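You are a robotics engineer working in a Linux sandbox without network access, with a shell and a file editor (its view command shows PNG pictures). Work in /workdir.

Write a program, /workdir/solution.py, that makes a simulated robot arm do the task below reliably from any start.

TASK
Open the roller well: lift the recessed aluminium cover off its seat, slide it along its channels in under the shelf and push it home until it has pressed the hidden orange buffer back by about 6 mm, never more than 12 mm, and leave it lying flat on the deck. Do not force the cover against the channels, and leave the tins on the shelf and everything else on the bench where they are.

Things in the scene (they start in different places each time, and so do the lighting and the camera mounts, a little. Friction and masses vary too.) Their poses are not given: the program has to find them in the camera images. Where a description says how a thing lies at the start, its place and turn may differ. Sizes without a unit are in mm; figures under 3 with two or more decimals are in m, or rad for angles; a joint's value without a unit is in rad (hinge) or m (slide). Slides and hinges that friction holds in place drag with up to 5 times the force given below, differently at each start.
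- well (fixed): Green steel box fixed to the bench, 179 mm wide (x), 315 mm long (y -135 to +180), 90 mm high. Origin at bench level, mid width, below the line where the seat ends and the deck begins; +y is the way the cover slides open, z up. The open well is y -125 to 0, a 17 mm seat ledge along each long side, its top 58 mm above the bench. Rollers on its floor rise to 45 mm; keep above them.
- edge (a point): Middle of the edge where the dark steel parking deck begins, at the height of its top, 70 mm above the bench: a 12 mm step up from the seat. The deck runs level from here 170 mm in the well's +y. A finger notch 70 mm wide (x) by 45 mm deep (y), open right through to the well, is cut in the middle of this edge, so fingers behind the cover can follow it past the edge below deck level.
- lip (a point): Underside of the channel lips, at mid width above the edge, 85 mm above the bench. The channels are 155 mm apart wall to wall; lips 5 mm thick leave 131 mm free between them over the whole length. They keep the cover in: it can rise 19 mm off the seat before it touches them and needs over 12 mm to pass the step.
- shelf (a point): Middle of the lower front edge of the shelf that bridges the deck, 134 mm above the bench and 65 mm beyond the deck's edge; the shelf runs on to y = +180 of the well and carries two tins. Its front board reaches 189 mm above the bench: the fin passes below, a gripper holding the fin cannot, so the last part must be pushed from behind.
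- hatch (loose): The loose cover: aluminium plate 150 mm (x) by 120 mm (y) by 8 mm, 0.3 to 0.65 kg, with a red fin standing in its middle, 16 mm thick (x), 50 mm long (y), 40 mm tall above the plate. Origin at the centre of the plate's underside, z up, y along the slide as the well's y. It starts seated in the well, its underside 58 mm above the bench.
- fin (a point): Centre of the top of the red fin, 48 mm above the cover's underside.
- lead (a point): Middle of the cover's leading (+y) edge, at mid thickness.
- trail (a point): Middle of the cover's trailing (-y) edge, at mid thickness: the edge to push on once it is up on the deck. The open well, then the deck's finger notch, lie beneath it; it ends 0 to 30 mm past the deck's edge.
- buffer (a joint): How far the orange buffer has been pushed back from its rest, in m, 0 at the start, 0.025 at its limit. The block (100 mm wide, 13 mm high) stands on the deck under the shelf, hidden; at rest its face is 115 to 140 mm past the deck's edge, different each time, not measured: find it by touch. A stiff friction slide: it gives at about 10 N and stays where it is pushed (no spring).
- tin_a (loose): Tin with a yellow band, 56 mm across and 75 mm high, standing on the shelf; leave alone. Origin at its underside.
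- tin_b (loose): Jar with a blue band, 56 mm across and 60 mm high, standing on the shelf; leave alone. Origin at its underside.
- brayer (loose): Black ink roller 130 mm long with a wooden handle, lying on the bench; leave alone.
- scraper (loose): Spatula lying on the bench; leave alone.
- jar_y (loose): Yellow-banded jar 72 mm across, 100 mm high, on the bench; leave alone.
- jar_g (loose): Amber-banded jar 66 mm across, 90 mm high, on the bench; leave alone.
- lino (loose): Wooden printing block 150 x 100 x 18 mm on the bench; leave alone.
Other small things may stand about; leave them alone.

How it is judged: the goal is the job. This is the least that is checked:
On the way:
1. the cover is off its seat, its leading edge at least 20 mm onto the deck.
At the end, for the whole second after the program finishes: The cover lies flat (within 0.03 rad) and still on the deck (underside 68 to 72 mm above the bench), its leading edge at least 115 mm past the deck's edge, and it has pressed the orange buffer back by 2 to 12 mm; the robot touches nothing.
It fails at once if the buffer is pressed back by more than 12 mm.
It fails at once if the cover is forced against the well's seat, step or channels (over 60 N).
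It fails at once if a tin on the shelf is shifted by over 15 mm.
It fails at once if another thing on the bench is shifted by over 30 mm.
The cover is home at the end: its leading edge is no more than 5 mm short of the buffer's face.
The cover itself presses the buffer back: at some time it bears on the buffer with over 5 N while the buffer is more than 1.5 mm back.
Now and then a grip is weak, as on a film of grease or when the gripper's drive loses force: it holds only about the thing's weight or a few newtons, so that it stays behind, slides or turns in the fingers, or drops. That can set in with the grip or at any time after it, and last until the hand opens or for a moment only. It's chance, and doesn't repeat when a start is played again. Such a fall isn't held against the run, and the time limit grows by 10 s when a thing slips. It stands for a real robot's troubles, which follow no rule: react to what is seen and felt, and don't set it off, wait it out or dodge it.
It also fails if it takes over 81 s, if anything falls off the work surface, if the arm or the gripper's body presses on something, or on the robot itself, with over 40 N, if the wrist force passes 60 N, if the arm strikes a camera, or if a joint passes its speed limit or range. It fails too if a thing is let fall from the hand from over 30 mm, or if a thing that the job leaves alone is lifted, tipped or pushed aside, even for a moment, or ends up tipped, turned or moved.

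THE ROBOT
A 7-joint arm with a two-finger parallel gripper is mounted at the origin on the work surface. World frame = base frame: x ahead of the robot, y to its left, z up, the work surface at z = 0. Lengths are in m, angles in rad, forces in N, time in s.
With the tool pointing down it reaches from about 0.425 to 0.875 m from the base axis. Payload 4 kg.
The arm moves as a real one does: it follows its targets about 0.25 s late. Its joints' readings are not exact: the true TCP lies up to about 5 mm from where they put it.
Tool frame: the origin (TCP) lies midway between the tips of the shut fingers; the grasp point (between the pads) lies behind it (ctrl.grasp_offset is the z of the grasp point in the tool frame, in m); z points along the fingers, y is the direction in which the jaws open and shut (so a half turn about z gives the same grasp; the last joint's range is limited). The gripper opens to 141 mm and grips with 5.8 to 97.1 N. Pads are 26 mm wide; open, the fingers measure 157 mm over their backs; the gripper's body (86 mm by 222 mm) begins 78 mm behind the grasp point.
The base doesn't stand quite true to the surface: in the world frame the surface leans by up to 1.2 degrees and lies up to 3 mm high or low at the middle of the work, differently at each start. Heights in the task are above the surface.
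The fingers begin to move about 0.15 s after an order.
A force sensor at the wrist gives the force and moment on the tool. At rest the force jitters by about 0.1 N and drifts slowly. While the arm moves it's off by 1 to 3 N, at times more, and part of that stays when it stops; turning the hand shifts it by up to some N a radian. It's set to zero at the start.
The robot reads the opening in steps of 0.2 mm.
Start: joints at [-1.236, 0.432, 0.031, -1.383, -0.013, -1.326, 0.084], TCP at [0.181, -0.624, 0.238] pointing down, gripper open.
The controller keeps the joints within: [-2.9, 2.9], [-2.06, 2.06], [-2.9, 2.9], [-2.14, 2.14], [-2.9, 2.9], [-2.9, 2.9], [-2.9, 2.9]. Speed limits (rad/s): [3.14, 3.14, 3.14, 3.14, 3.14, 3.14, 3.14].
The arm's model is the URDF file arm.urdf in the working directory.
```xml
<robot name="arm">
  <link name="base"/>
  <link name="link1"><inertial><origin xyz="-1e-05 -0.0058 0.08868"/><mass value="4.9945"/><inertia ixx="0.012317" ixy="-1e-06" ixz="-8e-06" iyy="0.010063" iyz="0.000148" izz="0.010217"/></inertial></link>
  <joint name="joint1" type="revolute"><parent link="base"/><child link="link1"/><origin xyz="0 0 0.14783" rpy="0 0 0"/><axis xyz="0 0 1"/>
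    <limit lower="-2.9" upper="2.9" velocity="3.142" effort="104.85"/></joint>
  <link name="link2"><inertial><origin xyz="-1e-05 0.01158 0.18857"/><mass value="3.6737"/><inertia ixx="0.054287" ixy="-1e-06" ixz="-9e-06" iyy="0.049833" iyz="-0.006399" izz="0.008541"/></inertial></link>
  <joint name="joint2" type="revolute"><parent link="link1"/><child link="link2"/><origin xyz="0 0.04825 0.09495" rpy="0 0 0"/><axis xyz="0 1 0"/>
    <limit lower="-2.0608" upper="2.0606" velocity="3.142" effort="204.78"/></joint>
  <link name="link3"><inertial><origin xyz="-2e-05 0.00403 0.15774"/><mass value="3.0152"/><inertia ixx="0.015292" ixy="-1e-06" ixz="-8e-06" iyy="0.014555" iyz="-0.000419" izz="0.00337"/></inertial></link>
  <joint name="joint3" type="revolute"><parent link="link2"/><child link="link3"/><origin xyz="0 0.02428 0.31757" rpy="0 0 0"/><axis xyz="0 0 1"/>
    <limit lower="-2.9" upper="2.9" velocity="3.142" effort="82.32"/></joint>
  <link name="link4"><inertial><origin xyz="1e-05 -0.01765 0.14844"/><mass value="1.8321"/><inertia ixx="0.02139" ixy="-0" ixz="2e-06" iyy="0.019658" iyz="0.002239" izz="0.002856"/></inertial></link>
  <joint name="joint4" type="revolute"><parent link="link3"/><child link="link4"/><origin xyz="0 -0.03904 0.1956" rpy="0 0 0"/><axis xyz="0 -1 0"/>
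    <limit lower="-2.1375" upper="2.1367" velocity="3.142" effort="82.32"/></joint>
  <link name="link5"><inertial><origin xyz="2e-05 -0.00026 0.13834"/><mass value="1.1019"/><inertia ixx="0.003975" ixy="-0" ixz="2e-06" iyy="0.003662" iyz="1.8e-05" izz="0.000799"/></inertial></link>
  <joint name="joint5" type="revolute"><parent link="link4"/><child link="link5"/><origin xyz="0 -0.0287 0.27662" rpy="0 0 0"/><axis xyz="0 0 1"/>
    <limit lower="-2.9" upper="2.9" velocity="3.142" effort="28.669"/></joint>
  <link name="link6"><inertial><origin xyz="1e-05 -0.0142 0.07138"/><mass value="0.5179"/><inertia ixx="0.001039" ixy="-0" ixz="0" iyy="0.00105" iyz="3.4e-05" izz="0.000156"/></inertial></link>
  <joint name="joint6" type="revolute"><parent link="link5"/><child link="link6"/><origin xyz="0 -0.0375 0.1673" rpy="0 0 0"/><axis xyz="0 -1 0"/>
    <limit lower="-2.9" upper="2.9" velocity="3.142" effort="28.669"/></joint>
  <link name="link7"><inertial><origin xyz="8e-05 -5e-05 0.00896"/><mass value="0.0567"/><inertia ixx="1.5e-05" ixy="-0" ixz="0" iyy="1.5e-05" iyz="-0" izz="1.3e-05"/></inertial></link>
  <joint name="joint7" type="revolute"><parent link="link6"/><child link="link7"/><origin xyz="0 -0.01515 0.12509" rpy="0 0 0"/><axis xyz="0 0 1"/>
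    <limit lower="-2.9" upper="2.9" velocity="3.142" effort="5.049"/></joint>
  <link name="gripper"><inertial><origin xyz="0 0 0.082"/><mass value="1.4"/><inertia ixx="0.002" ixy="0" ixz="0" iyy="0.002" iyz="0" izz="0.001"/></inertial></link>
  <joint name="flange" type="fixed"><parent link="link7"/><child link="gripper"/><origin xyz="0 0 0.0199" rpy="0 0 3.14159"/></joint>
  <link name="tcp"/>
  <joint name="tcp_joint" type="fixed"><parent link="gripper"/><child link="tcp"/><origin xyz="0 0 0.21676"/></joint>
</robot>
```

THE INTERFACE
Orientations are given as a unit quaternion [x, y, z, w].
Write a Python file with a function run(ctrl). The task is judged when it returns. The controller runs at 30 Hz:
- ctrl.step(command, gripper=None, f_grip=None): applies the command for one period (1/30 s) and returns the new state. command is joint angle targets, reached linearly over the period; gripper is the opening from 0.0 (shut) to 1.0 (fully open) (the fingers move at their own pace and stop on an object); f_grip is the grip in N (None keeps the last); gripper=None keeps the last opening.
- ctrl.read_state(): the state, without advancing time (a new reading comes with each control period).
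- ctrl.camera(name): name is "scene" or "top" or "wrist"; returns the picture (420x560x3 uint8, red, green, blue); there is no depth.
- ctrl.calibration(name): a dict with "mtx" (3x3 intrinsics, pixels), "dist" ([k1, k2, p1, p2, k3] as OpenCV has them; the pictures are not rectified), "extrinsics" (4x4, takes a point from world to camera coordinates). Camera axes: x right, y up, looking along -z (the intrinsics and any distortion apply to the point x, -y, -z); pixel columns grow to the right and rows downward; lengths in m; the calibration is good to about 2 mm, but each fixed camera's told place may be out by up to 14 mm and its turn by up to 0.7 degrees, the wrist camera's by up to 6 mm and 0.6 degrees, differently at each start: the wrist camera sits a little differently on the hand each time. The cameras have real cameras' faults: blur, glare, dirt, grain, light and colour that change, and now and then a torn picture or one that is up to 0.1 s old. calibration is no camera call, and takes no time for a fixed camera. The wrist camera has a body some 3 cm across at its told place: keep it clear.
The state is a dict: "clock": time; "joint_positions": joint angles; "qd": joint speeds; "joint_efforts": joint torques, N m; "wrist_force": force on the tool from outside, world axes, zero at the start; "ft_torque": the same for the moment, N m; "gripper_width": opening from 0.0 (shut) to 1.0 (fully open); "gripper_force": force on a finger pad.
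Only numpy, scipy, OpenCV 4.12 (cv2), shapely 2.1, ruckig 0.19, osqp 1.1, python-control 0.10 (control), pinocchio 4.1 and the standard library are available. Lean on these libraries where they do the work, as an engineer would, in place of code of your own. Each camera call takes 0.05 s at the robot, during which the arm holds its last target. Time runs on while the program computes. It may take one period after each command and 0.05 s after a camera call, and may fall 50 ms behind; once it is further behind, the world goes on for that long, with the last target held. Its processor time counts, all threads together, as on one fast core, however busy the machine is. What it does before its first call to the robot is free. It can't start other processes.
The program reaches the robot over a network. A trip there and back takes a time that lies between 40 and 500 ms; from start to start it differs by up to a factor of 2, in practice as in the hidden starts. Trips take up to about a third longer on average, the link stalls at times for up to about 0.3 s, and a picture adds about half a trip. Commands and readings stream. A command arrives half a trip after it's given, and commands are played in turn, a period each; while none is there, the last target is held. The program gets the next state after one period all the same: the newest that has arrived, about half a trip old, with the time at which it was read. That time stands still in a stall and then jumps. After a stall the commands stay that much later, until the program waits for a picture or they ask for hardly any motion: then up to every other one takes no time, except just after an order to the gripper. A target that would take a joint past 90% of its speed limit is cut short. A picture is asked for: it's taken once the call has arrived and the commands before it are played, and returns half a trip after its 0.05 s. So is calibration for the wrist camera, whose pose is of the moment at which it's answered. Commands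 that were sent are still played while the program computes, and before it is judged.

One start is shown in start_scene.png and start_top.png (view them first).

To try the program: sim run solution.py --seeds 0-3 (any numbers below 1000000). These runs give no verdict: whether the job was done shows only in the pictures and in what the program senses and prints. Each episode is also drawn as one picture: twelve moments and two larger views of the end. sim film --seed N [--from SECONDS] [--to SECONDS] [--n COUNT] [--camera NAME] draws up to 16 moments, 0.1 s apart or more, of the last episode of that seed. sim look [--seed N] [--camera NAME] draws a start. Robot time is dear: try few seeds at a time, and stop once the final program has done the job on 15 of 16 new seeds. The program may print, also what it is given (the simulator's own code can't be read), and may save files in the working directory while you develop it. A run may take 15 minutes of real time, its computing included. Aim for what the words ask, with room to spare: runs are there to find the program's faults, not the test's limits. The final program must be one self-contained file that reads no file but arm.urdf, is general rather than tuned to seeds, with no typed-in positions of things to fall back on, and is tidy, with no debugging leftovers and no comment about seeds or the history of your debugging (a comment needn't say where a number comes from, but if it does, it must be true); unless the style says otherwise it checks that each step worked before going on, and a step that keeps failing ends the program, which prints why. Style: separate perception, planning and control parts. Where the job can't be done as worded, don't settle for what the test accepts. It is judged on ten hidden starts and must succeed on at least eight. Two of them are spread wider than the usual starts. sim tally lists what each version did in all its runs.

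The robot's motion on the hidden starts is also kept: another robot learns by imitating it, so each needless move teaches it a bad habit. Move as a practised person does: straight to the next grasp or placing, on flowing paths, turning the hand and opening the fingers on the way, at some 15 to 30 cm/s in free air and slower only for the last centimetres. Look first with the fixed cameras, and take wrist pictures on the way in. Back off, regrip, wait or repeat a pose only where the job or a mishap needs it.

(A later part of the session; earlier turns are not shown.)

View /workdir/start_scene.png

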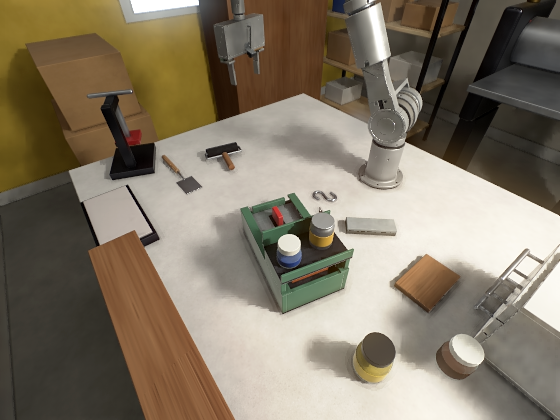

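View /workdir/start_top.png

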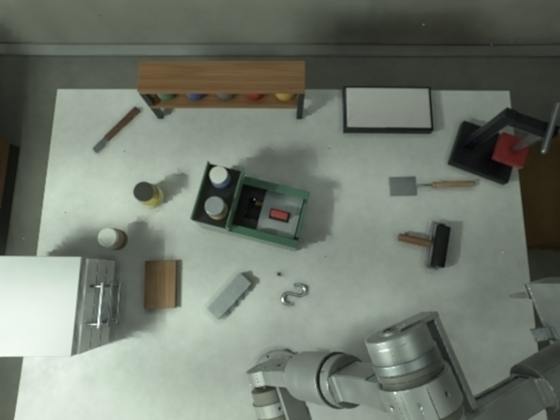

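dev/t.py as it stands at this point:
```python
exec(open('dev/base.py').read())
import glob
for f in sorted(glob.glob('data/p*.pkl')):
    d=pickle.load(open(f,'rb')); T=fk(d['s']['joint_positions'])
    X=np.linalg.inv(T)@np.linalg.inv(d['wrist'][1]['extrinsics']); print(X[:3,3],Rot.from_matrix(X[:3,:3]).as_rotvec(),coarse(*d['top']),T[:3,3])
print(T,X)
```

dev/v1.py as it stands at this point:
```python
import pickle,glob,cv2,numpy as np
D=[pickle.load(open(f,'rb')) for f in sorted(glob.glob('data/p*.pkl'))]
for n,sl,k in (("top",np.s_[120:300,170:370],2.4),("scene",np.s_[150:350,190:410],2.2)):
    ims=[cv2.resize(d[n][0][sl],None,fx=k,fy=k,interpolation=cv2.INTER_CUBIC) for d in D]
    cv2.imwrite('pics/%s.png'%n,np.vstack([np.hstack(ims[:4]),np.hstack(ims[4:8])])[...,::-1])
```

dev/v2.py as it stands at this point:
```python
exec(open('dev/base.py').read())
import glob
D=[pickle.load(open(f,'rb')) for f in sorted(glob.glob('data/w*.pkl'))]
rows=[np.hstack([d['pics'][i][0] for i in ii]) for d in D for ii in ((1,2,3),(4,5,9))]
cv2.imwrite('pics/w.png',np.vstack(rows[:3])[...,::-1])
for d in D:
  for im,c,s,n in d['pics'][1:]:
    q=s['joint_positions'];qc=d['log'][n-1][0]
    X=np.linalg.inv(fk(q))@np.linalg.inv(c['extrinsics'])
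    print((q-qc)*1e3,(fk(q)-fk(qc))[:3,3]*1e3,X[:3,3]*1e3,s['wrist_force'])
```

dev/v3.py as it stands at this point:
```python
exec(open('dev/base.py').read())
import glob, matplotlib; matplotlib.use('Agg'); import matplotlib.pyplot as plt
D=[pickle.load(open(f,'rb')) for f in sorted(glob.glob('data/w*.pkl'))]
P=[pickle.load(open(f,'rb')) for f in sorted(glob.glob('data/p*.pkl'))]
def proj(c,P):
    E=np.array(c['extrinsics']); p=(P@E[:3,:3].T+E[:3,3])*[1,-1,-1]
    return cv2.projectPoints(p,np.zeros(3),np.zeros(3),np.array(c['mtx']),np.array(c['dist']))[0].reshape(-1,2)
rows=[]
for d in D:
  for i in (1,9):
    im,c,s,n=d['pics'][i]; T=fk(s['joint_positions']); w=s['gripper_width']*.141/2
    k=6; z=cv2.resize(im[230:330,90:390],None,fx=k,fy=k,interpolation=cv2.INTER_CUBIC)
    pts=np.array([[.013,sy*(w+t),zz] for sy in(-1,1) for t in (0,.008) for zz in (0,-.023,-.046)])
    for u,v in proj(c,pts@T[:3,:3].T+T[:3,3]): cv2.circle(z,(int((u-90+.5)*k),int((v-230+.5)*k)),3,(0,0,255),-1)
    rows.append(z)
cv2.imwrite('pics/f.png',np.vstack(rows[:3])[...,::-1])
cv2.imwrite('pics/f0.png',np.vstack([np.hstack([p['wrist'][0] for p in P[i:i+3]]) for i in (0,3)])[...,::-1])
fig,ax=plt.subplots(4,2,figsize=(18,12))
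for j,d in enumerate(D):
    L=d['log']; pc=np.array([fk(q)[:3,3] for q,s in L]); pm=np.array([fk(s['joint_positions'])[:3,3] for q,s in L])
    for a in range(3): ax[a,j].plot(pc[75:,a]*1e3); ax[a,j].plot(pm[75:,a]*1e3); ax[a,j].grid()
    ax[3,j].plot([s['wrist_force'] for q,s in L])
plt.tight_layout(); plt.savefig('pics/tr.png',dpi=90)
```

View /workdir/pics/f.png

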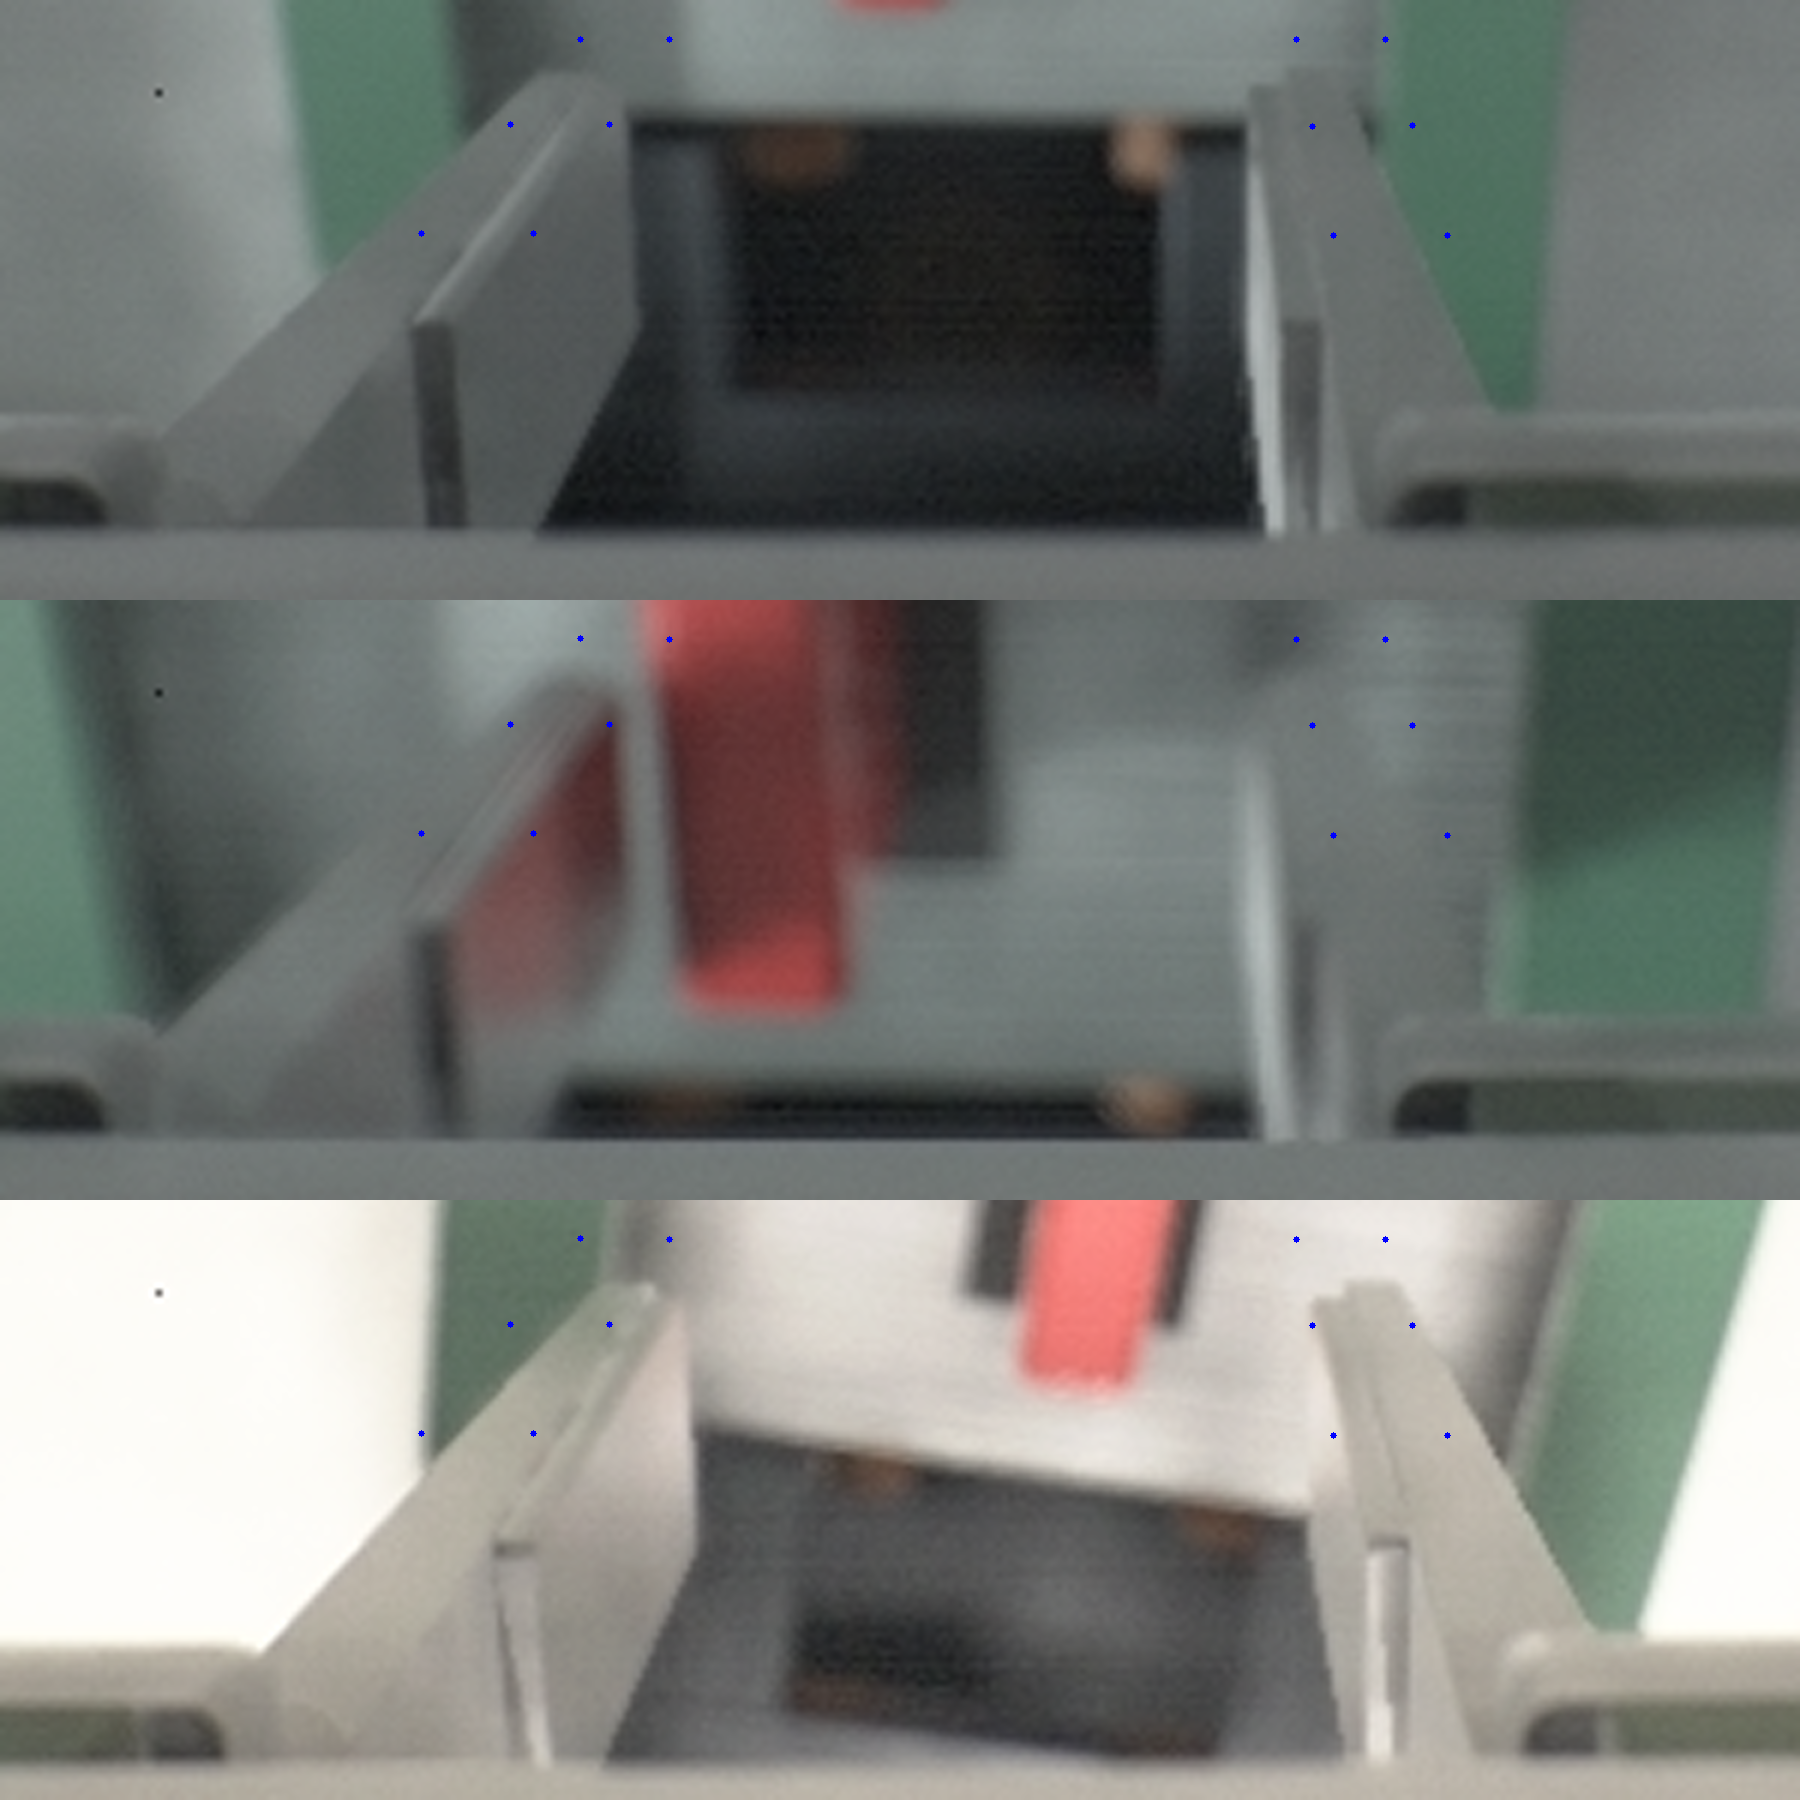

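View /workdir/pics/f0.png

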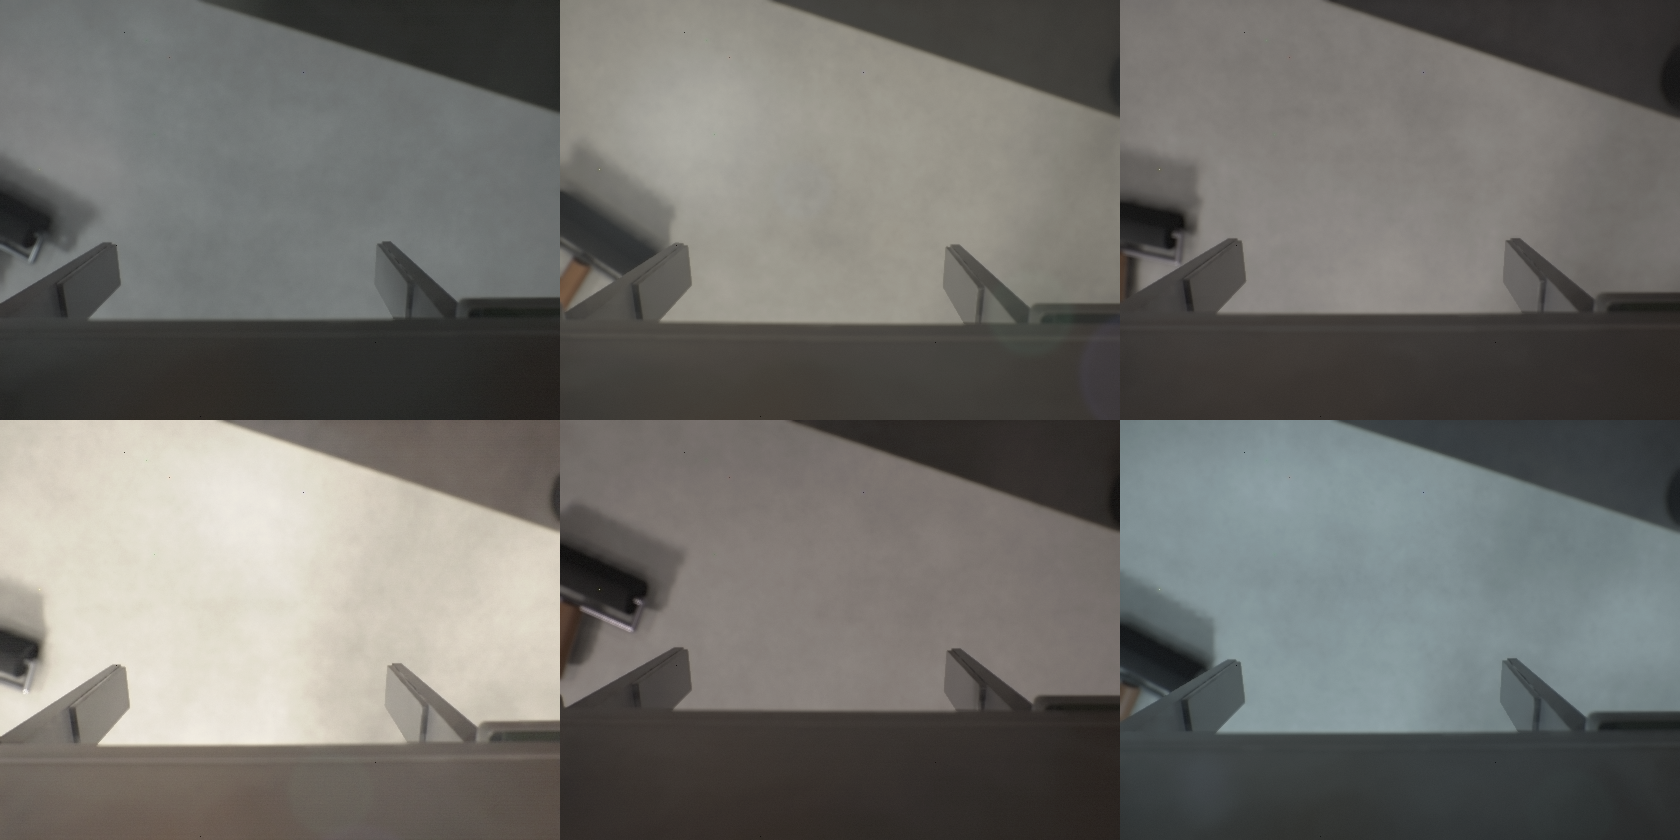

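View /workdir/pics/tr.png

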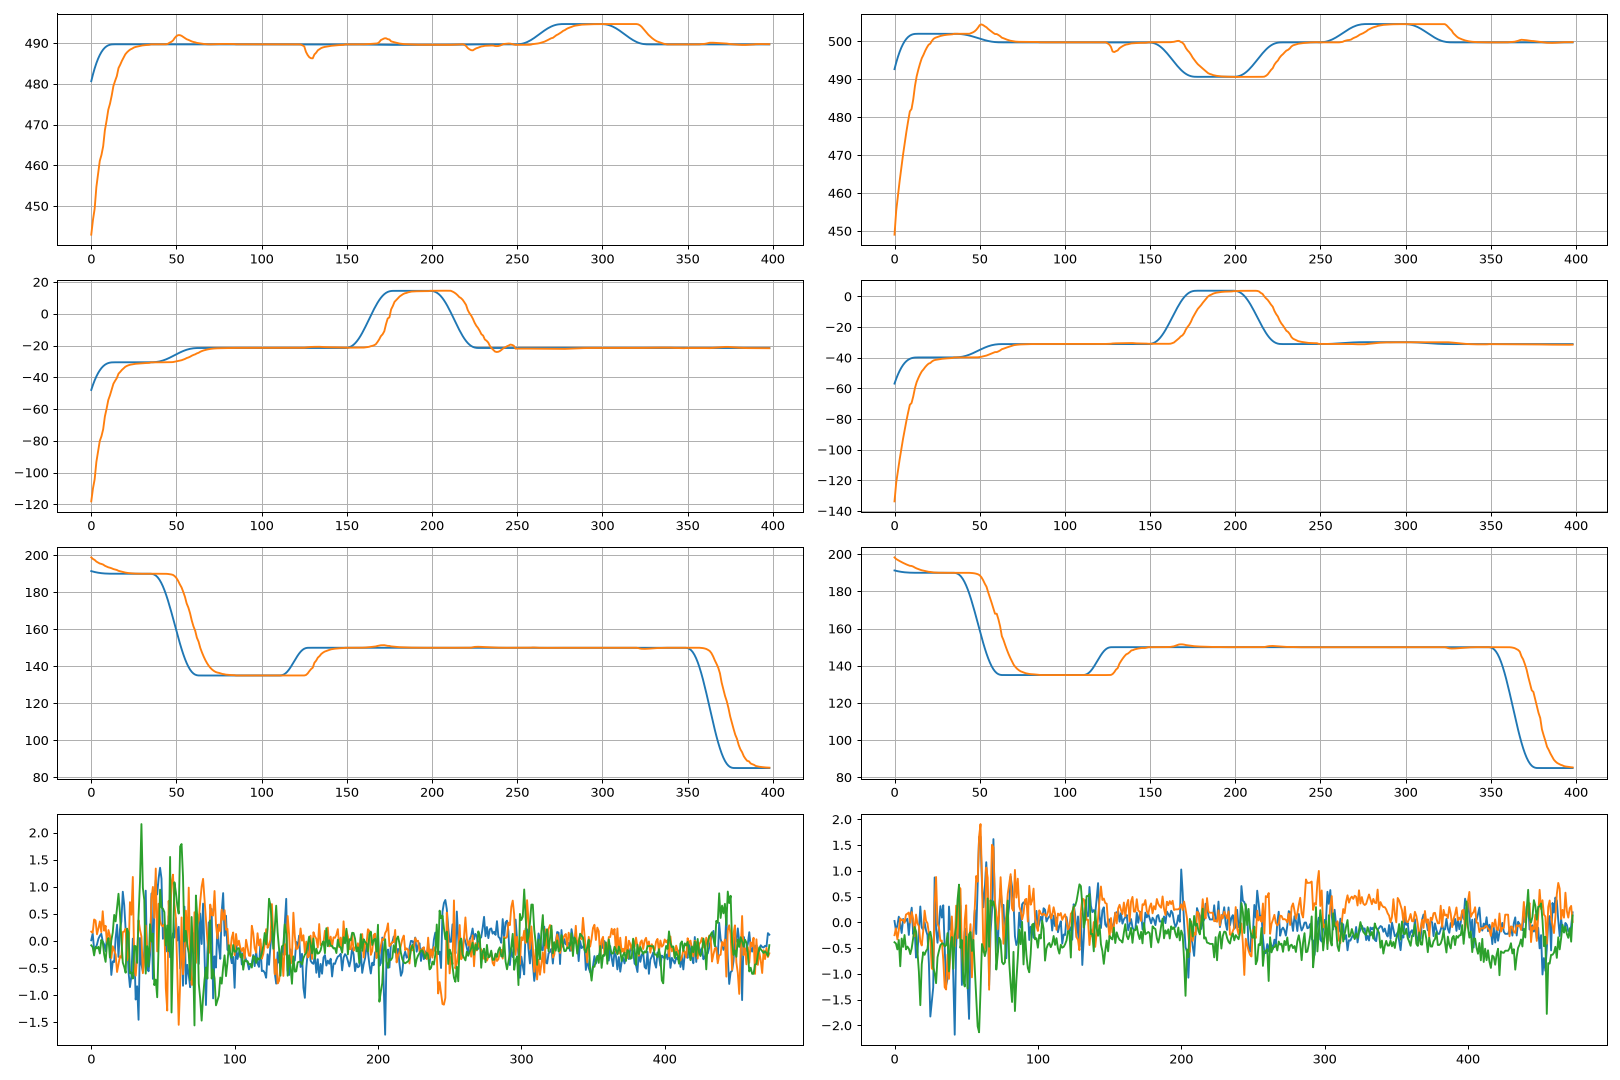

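```bash
cd /workdir; cat > dev/v4.py <<'E'
exec(open('dev/base.py').read())
import glob
from scipy.ndimage import map_coordinates, gaussian_filter1d
from scipy.optimize import least_squares
P=[pickle.load(open(f,'rb')) for f in sorted(glob.glob('data/p*.pkl'))]
D=[pickle.load(open(f,'rb')) for f in sorted(glob.glob('data/w*.pkl'))]
im,c,s,n=D[0]['pics'][2]; X=np.linalg.inv(fk(s['joint_positions']))@np.linalg.inv(c['extrinsics'])
K=np.array(c['mtx']);dist=np.array(c['dist'])
def proj(e,Pm):
    R=Rot.from_rotvec(e[3:]*1e-3).as_matrix()@X[:3,:3]; p=((Pm*1e-3-X[:3,3]-e[:3]*1e-3)@R)*[1,-1,-1]
    return cv2.projectPoints(p,np.zeros(3),np.zeros(3),K,dist)[0].reshape(-1,2)
def segs(m,w):
    S=[]
    for s in(-1,1):
        S+=[((m[0],s*(w+8),-5),(m[1],s*(w+m[6]),-45),(-1,-s,0)),((7,s*w,m[5]),(-7,s*w,m[5]),(0,s,0)),((-m[2],s*w,-4),(-m[3],s*w,-28),(1,s,0))]
    S+=[((m[4],-5,-89.5),(m[4],30,-89.5),(-1,0,0)),((m[4],-35,-89.5),(m[4],-5,-89.5),(-1,0,0))]
    t=np.linspace(0,1,14)[:,None]
    return [np.concatenate(z) for z in zip(*[(np.array(a)*(1-t)+np.array(b)*t,np.tile(np.subtract(b,a)/50,(14,1)),np.tile(i,(14,1))) for a,b,i in S])]
m=np.array([10.5,13,10.5,11,20,0,9.]); ims=[p['wrist'][0] for p in P]; E=np.zeros((len(ims),6))
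for R in(16,8,4,3):
    obs=[]
    for im,e in zip(ims,E):
        g=np.log(cv2.GaussianBlur(im.astype(np.float32).mean(2),(0,0),.8)+60); p,t,i=segs(m,70.5)
        u=proj(e,p); tt=proj(e,p+t)-u; n=tt[:,::-1]*[1,-1]; n/=np.linalg.norm(n,axis=1)[:,None]; n*=-np.sign(((proj(e,p+i)-u)*n).sum(1))[:,None]
        r=np.arange(-R,R+.01,.1); q=u[:,None]+r[None,:,None]*n[:,None]
        pr=gaussian_filter1d(map_coordinates(g,[q[...,1],q[...,0]],order=1,mode='nearest'),6,order=1,mode='nearest')
        obs.append((u+n*r[pr.argmax(1)][:,None],n))
    def res(x):
        mm=x[:7];EE=x[7:].reshape(-1,6);p=segs(mm,70.5)[0]
        return np.concatenate([((proj(e,p)-o)*n).sum(1) for e,(o,n) in zip(EE,obs)]+[(EE/[3,3,3,5,5,5]).ravel()*.5,[(mm[6]-9)*.3]])
    r=least_squares(res,np.r_[m,E.ravel()],loss='cauchy',f_scale=R/5); m=r.x[:7];E=r.x[7:].reshape(-1,6); print(m,np.median(abs(r.fun)))
print(E,E.mean(0))
out=[]
for im,e in zip(ims,E):
    z=cv2.resize(im[210:340],None,fx=3,fy=3,interpolation=cv2.INTER_CUBIC)
    for u,v in proj(e,segs(m,70.5)[0]): cv2.circle(z,(int((u+.5)*3),int((v-210+.5)*3)),1,(255,0,0),-1)
    out.append(z)
cv2.imwrite('pics/f.png',np.vstack([out[i] for i in (1,3,5)])[...,::-1])
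cv2.imwrite('pics/z.png',np.hstack([cv2.resize(D[0]['pics'][2][0][70:300,60:390],None,fx=3,fy=3,interpolation=cv2.INTER_CUBIC),cv2.resize(D[1]['pics'][2][0][90:320,120:450],None,fx=3,fy=3,interpolation=cv2.INTER_CUBIC)])[...,::-1])
E
python3 dev/v4.py
```

View /workdir/pics/f.png

View /workdir/pics/z.png

```text
[20.3581 18.2486  4.6287  6.0686 31.6528 12.2936 13.2216] 0.3390068263672106
[15.6427 11.3537 11.6041 12.3116 38.5132 36.1622 16.5716] 0.27368405355367287
[14.2907 16.366  13.1023 10.8776 22.6784  7.4645  7.534 ] 0.3256730559592391
[14.204  14.3299 10.8644 10.2196 26.5259 15.051  10.5729] 0.11766702915575511
[[  3.4099   4.9021  16.7109   0.6924  -0.7374   6.9298]
 [ -9.9439  10.471    9.8507  42.6303  85.4804  29.2825]
 [  0.6951   0.14    18.285   -1.4595  -0.257    3.7992]
 [-13.0601  -0.902   10.205   -0.7088 102.186    7.4978]
 [ -3.158   -0.1132  13.5926   6.2102  -2.6409   0.1406]
 [  0.844    2.6437  16.8592   2.434    2.8287   8.4767]
 [  1.1314  -1.5444  19.9591  -1.2151   1.2022   4.8362]
 [ -0.2534   0.3619  11.1104  -1.4036  -1.0175   8.234 ]] [-2.5419  1.9949 14.5716  5.8975 23.3806  8.6496]
```

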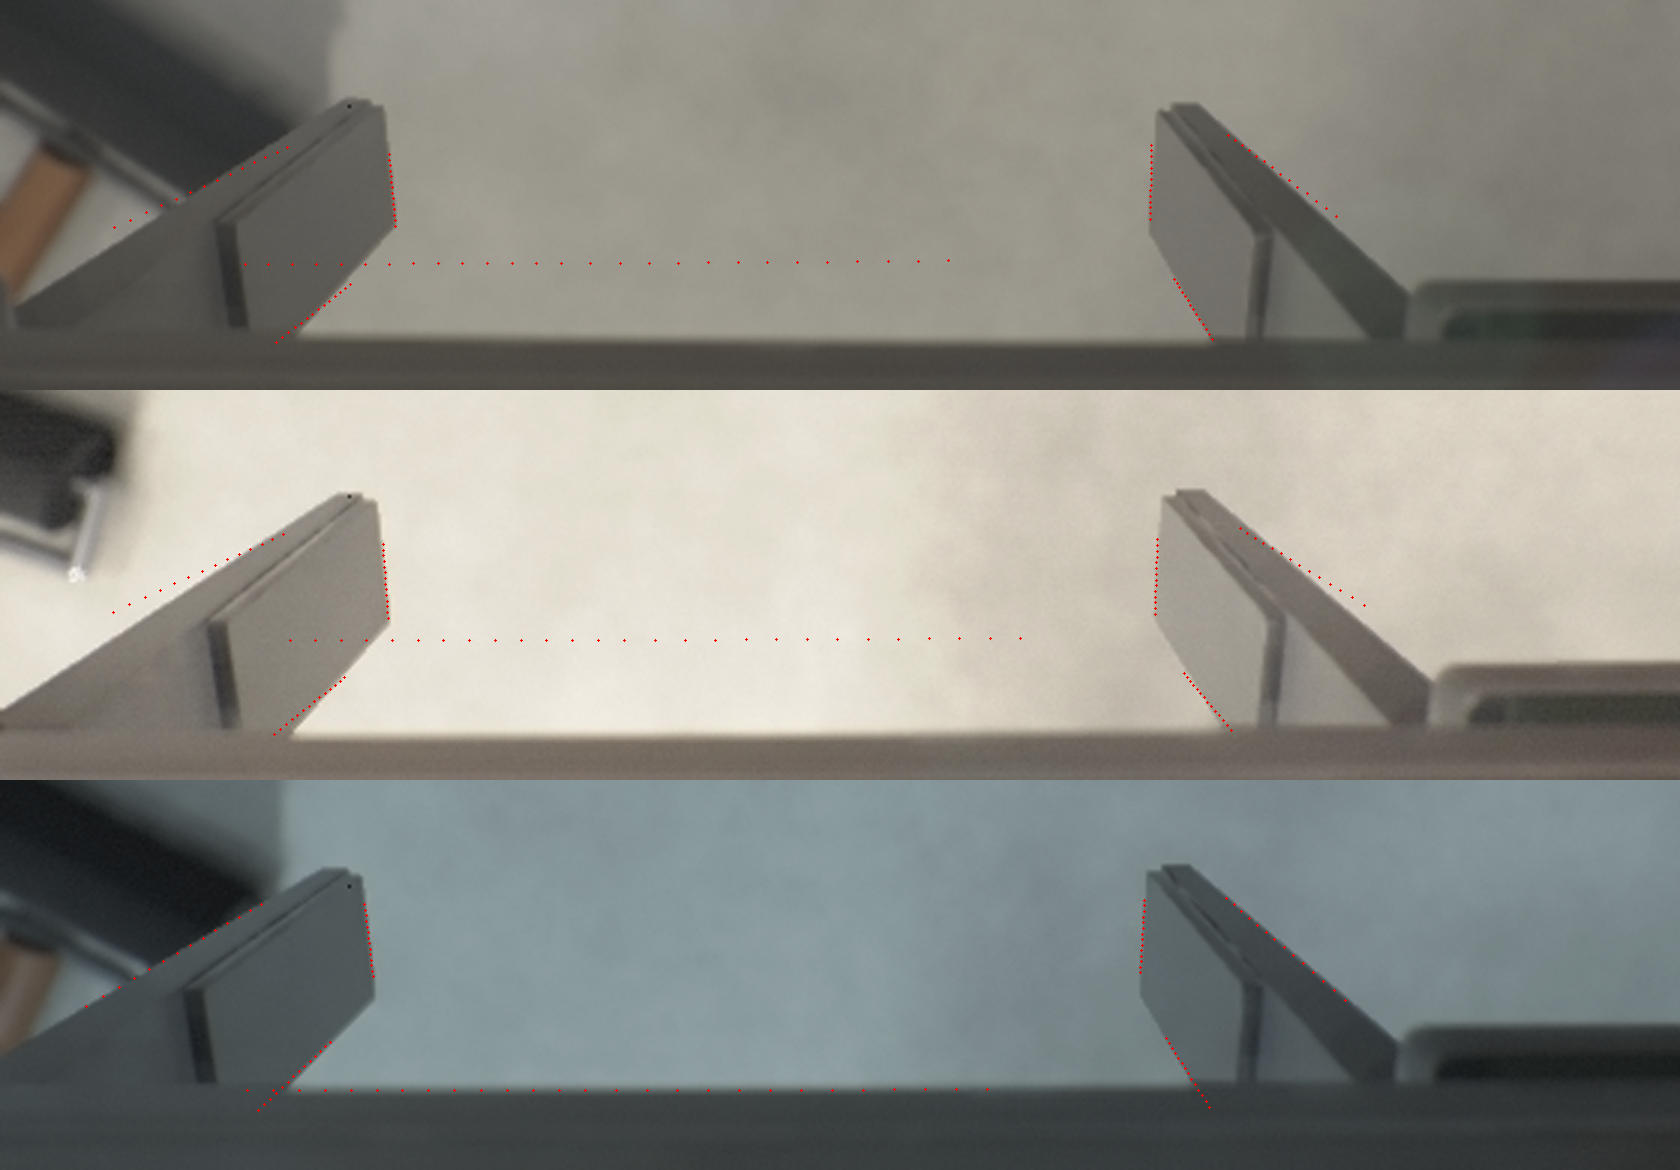

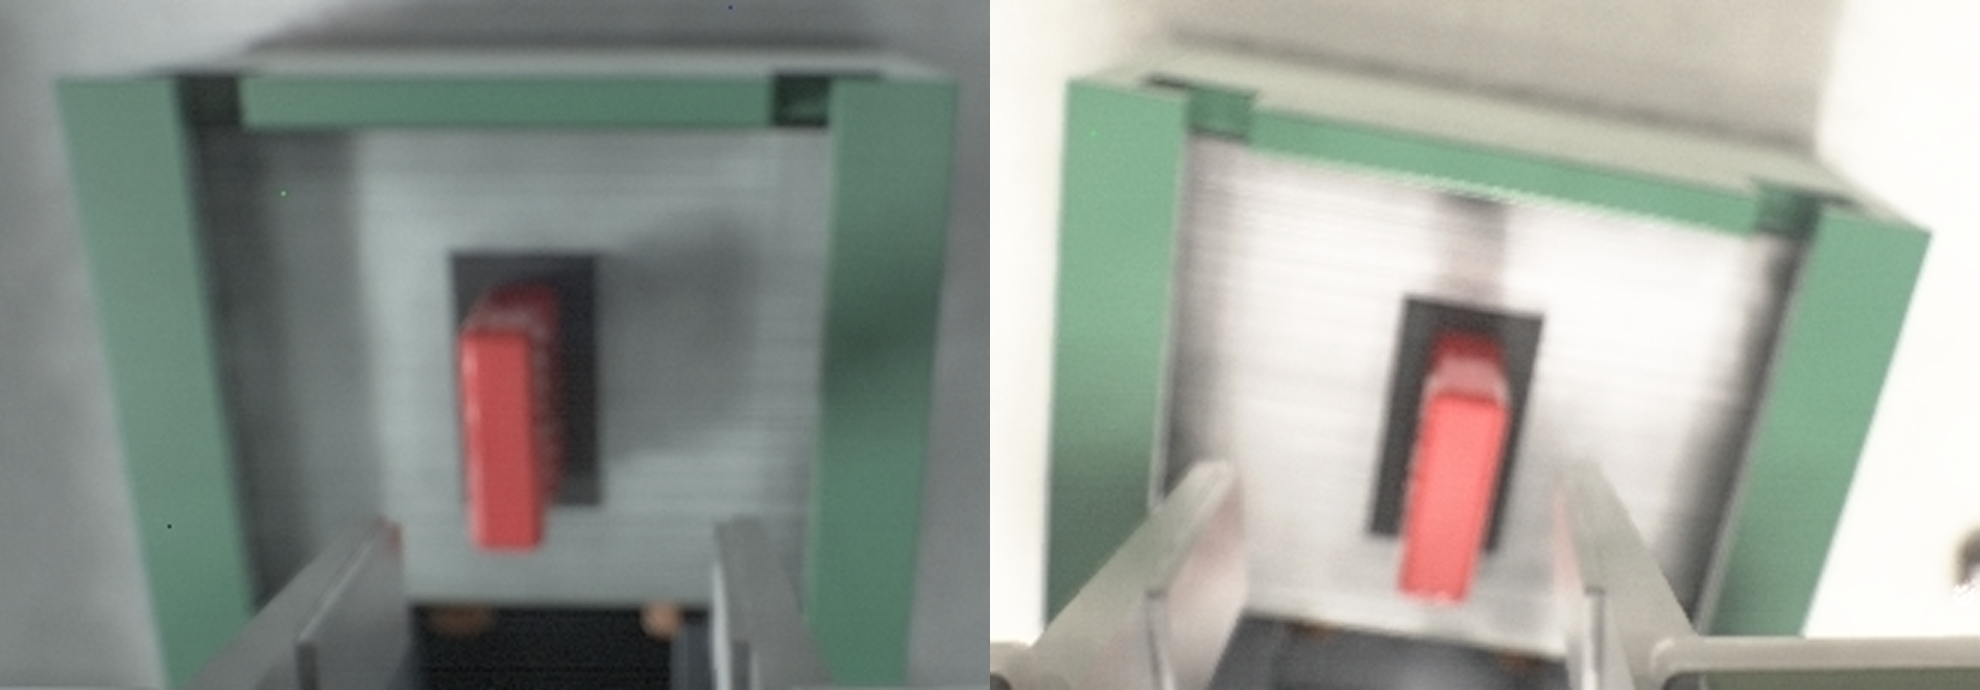

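```bash
cd /workdir; python3 - <<'E'
s=open('dev/v4.py').read()
s=s.replace("((7,s*w,m[5]),(-7,s*w,m[5]),(0,s,0))","((7,s*w,m[7]),(-7,s*w,m[7]),(0,s,0)),((m[0],s*(w+4),0),(m[0],s*(w+6.5),0),(-1,0,0))")
s=s.replace("S+=[((m[4],-5,-89.5),(m[4],30,-89.5),(-1,0,0)),((m[4],-35,-89.5),(m[4],-5,-89.5),(-1,0,0))]","S+=[((m[4],8,m[5]),(m[4],30,m[5]),(-1,0,0)),((m[4],-15,m[5]),(m[4],8,m[5]),(-1,0,0))]")
s=s.replace("[10.5,13,10.5,11,20,0,9.]","[10.5,13,10.5,11,28,-115,9.,0]").replace("x[:7]","x[:8]").replace("x[7:]","x[8:]").replace("[(mm[6]-9)*.3]","[(mm[6]-9)*.3,(mm[5]+115)*.05,mm[7]*.3]").replace("(16,8,4,3)","(14,10,6,4,3,2)").replace("loss='cauchy',f_scale=R/5","loss='soft_l1',f_scale=R/6")
open('dev/v4.py','w').write(s)
E
python3 dev/v4.py
cat > dev/v5.py <<'E'
exec(open('dev/base.py').read())
import glob
from scipy.ndimage import map_coordinates, gaussian_filter1d
from scipy.optimize import least_squares
D=[pickle.load(open(f,'rb')) for f in sorted(glob.glob('data/w*.pkl'))]
for d,off,pts in ((D[0],(60,70),[(57,78),(957,78),(165,670),(905,670),(175,78),(832,78),(245,127),(772,125),(245,75),(450,253),(598,255),(601,503),(550,603),(463,330),(528,330),(472,550)]),
  (D[1],(120-330,90),[(1070,78),(1931,233),(1043,600),(1810,630),(1188,97),(1820,210),(1250,145),(1755,235),(1255,108),(1406,295),(1544,315),(1370,532),(1400,635),(1430,392),(1505,402),(1398,592)])):
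    im,c,s,n=d['pics'][2]; uv=(np.array(pts)+.5)/3-.5+off
    for z in np.arange(.08,.1,.0002):
        P=back(c,uv,z)
        if np.linalg.norm(P[0]-P[1])<.179: break
    ex=(P[0]-P[1])/.179; ey=np.cross([0,0,1],ex); o=(P[0]+P[1])/2+.135*ey
    print(z)
    for i,h in enumerate([90]*6+[70]*3+[66]*4+[106]*3):
        p=back(c,uv[i],z+(h-90)/1e3)[0]-o; print(h,round(p@ex*1e3,1),round(p@ey*1e3,1),end=' | ')
    print()
E
python3 dev/v5.py
```

View /workdir/pics/f.png

```text
[  14.5982   13.296     9.301    10.5407   45.2521 -137.7105   12.6742   -0.4924] 0.28412173874720764
[  10.8353    9.3753   13.5543   13.4485   56.4818 -164.728    12.8841   -1.1455] 0.19069129554995395
[  10.6404   11.0308   13.8433   13.6989   60.7094 -172.2898   10.2914   -1.0012] 0.23681006231828988
[  10.9359   10.2498   13.6279   13.4512   30.351  -117.4454   11.7677   -0.7867] 0.1672726843808715
[  10.8774   10.202    13.6914   13.5174   53.0472 -157.7924   11.7506   -0.8023] 0.12343855128902953
[  10.8329   10.4111   13.7372   13.5878   58.311  -167.1966   11.3799   -0.7738] 0.12770832208980315
[[  0.143    3.683    0.2105  -4.0232   3.3028   3.8801]
 [  1.6337  -0.3267  -1.9375   4.7421   5.6628  -2.3149]
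 [ -1.5043  -1.4196   2.5006  -7.2847  -2.0468   0.0873]
 [  0.2097  -3.9471   0.5848 -13.4683   7.9069   2.5132]
 [  0.1132  -0.8982   0.3964   4.2164 -33.6919  -3.1772]
 [ -0.7745   0.435    0.9753  -6.3298  -1.4451   4.5772]
 [ -1.9723  -1.7579   3.8088  -1.705    3.7977   3.711 ]
 [  1.919    0.4469  -2.2957  -0.1643 -26.2361   6.6981]] [-0.0291 -0.4731  0.5304 -3.0021 -5.3437  1.9968]
0.08480000000000014
90 89.5 -134.9 | 90 -89.5 -134.9 | 90 90.1 4.0 | 90 -90.0 2.8 | 90 65.7 -134.8 | 90 -64.7 -134.8 | 70 60.2 -122.8 | 70 -54.9 -123.2 | 70 58.8 -133.8 | 66 17.7 -93.8 | 66 -16.4 -93.3 | 66 -15.9 -30.3 | 66 -2.0 -1.4 | 106 8.3 -87.5 | 106 -4.7 -87.5 | 106 9.5 -38.1 | 
0.08800000000000023
90 89.4 -134.8 | 90 -89.4 -134.8 | 90 90.0 -10.5 | 90 -92.4 -35.3 | 90 65.7 -135.1 | 90 -65.0 -135.3 | 70 55.7 -123.2 | 70 -59.0 -123.2 | 70 55.5 -131.5 | 66 16.5 -93.7 | 66 -16.3 -94.6 | 66 15.7 -29.2 | 66 3.4 0.4 | 106 8.1 -87.4 | 106 -7.4 -87.9 | 106 7.3 -38.8 |
```

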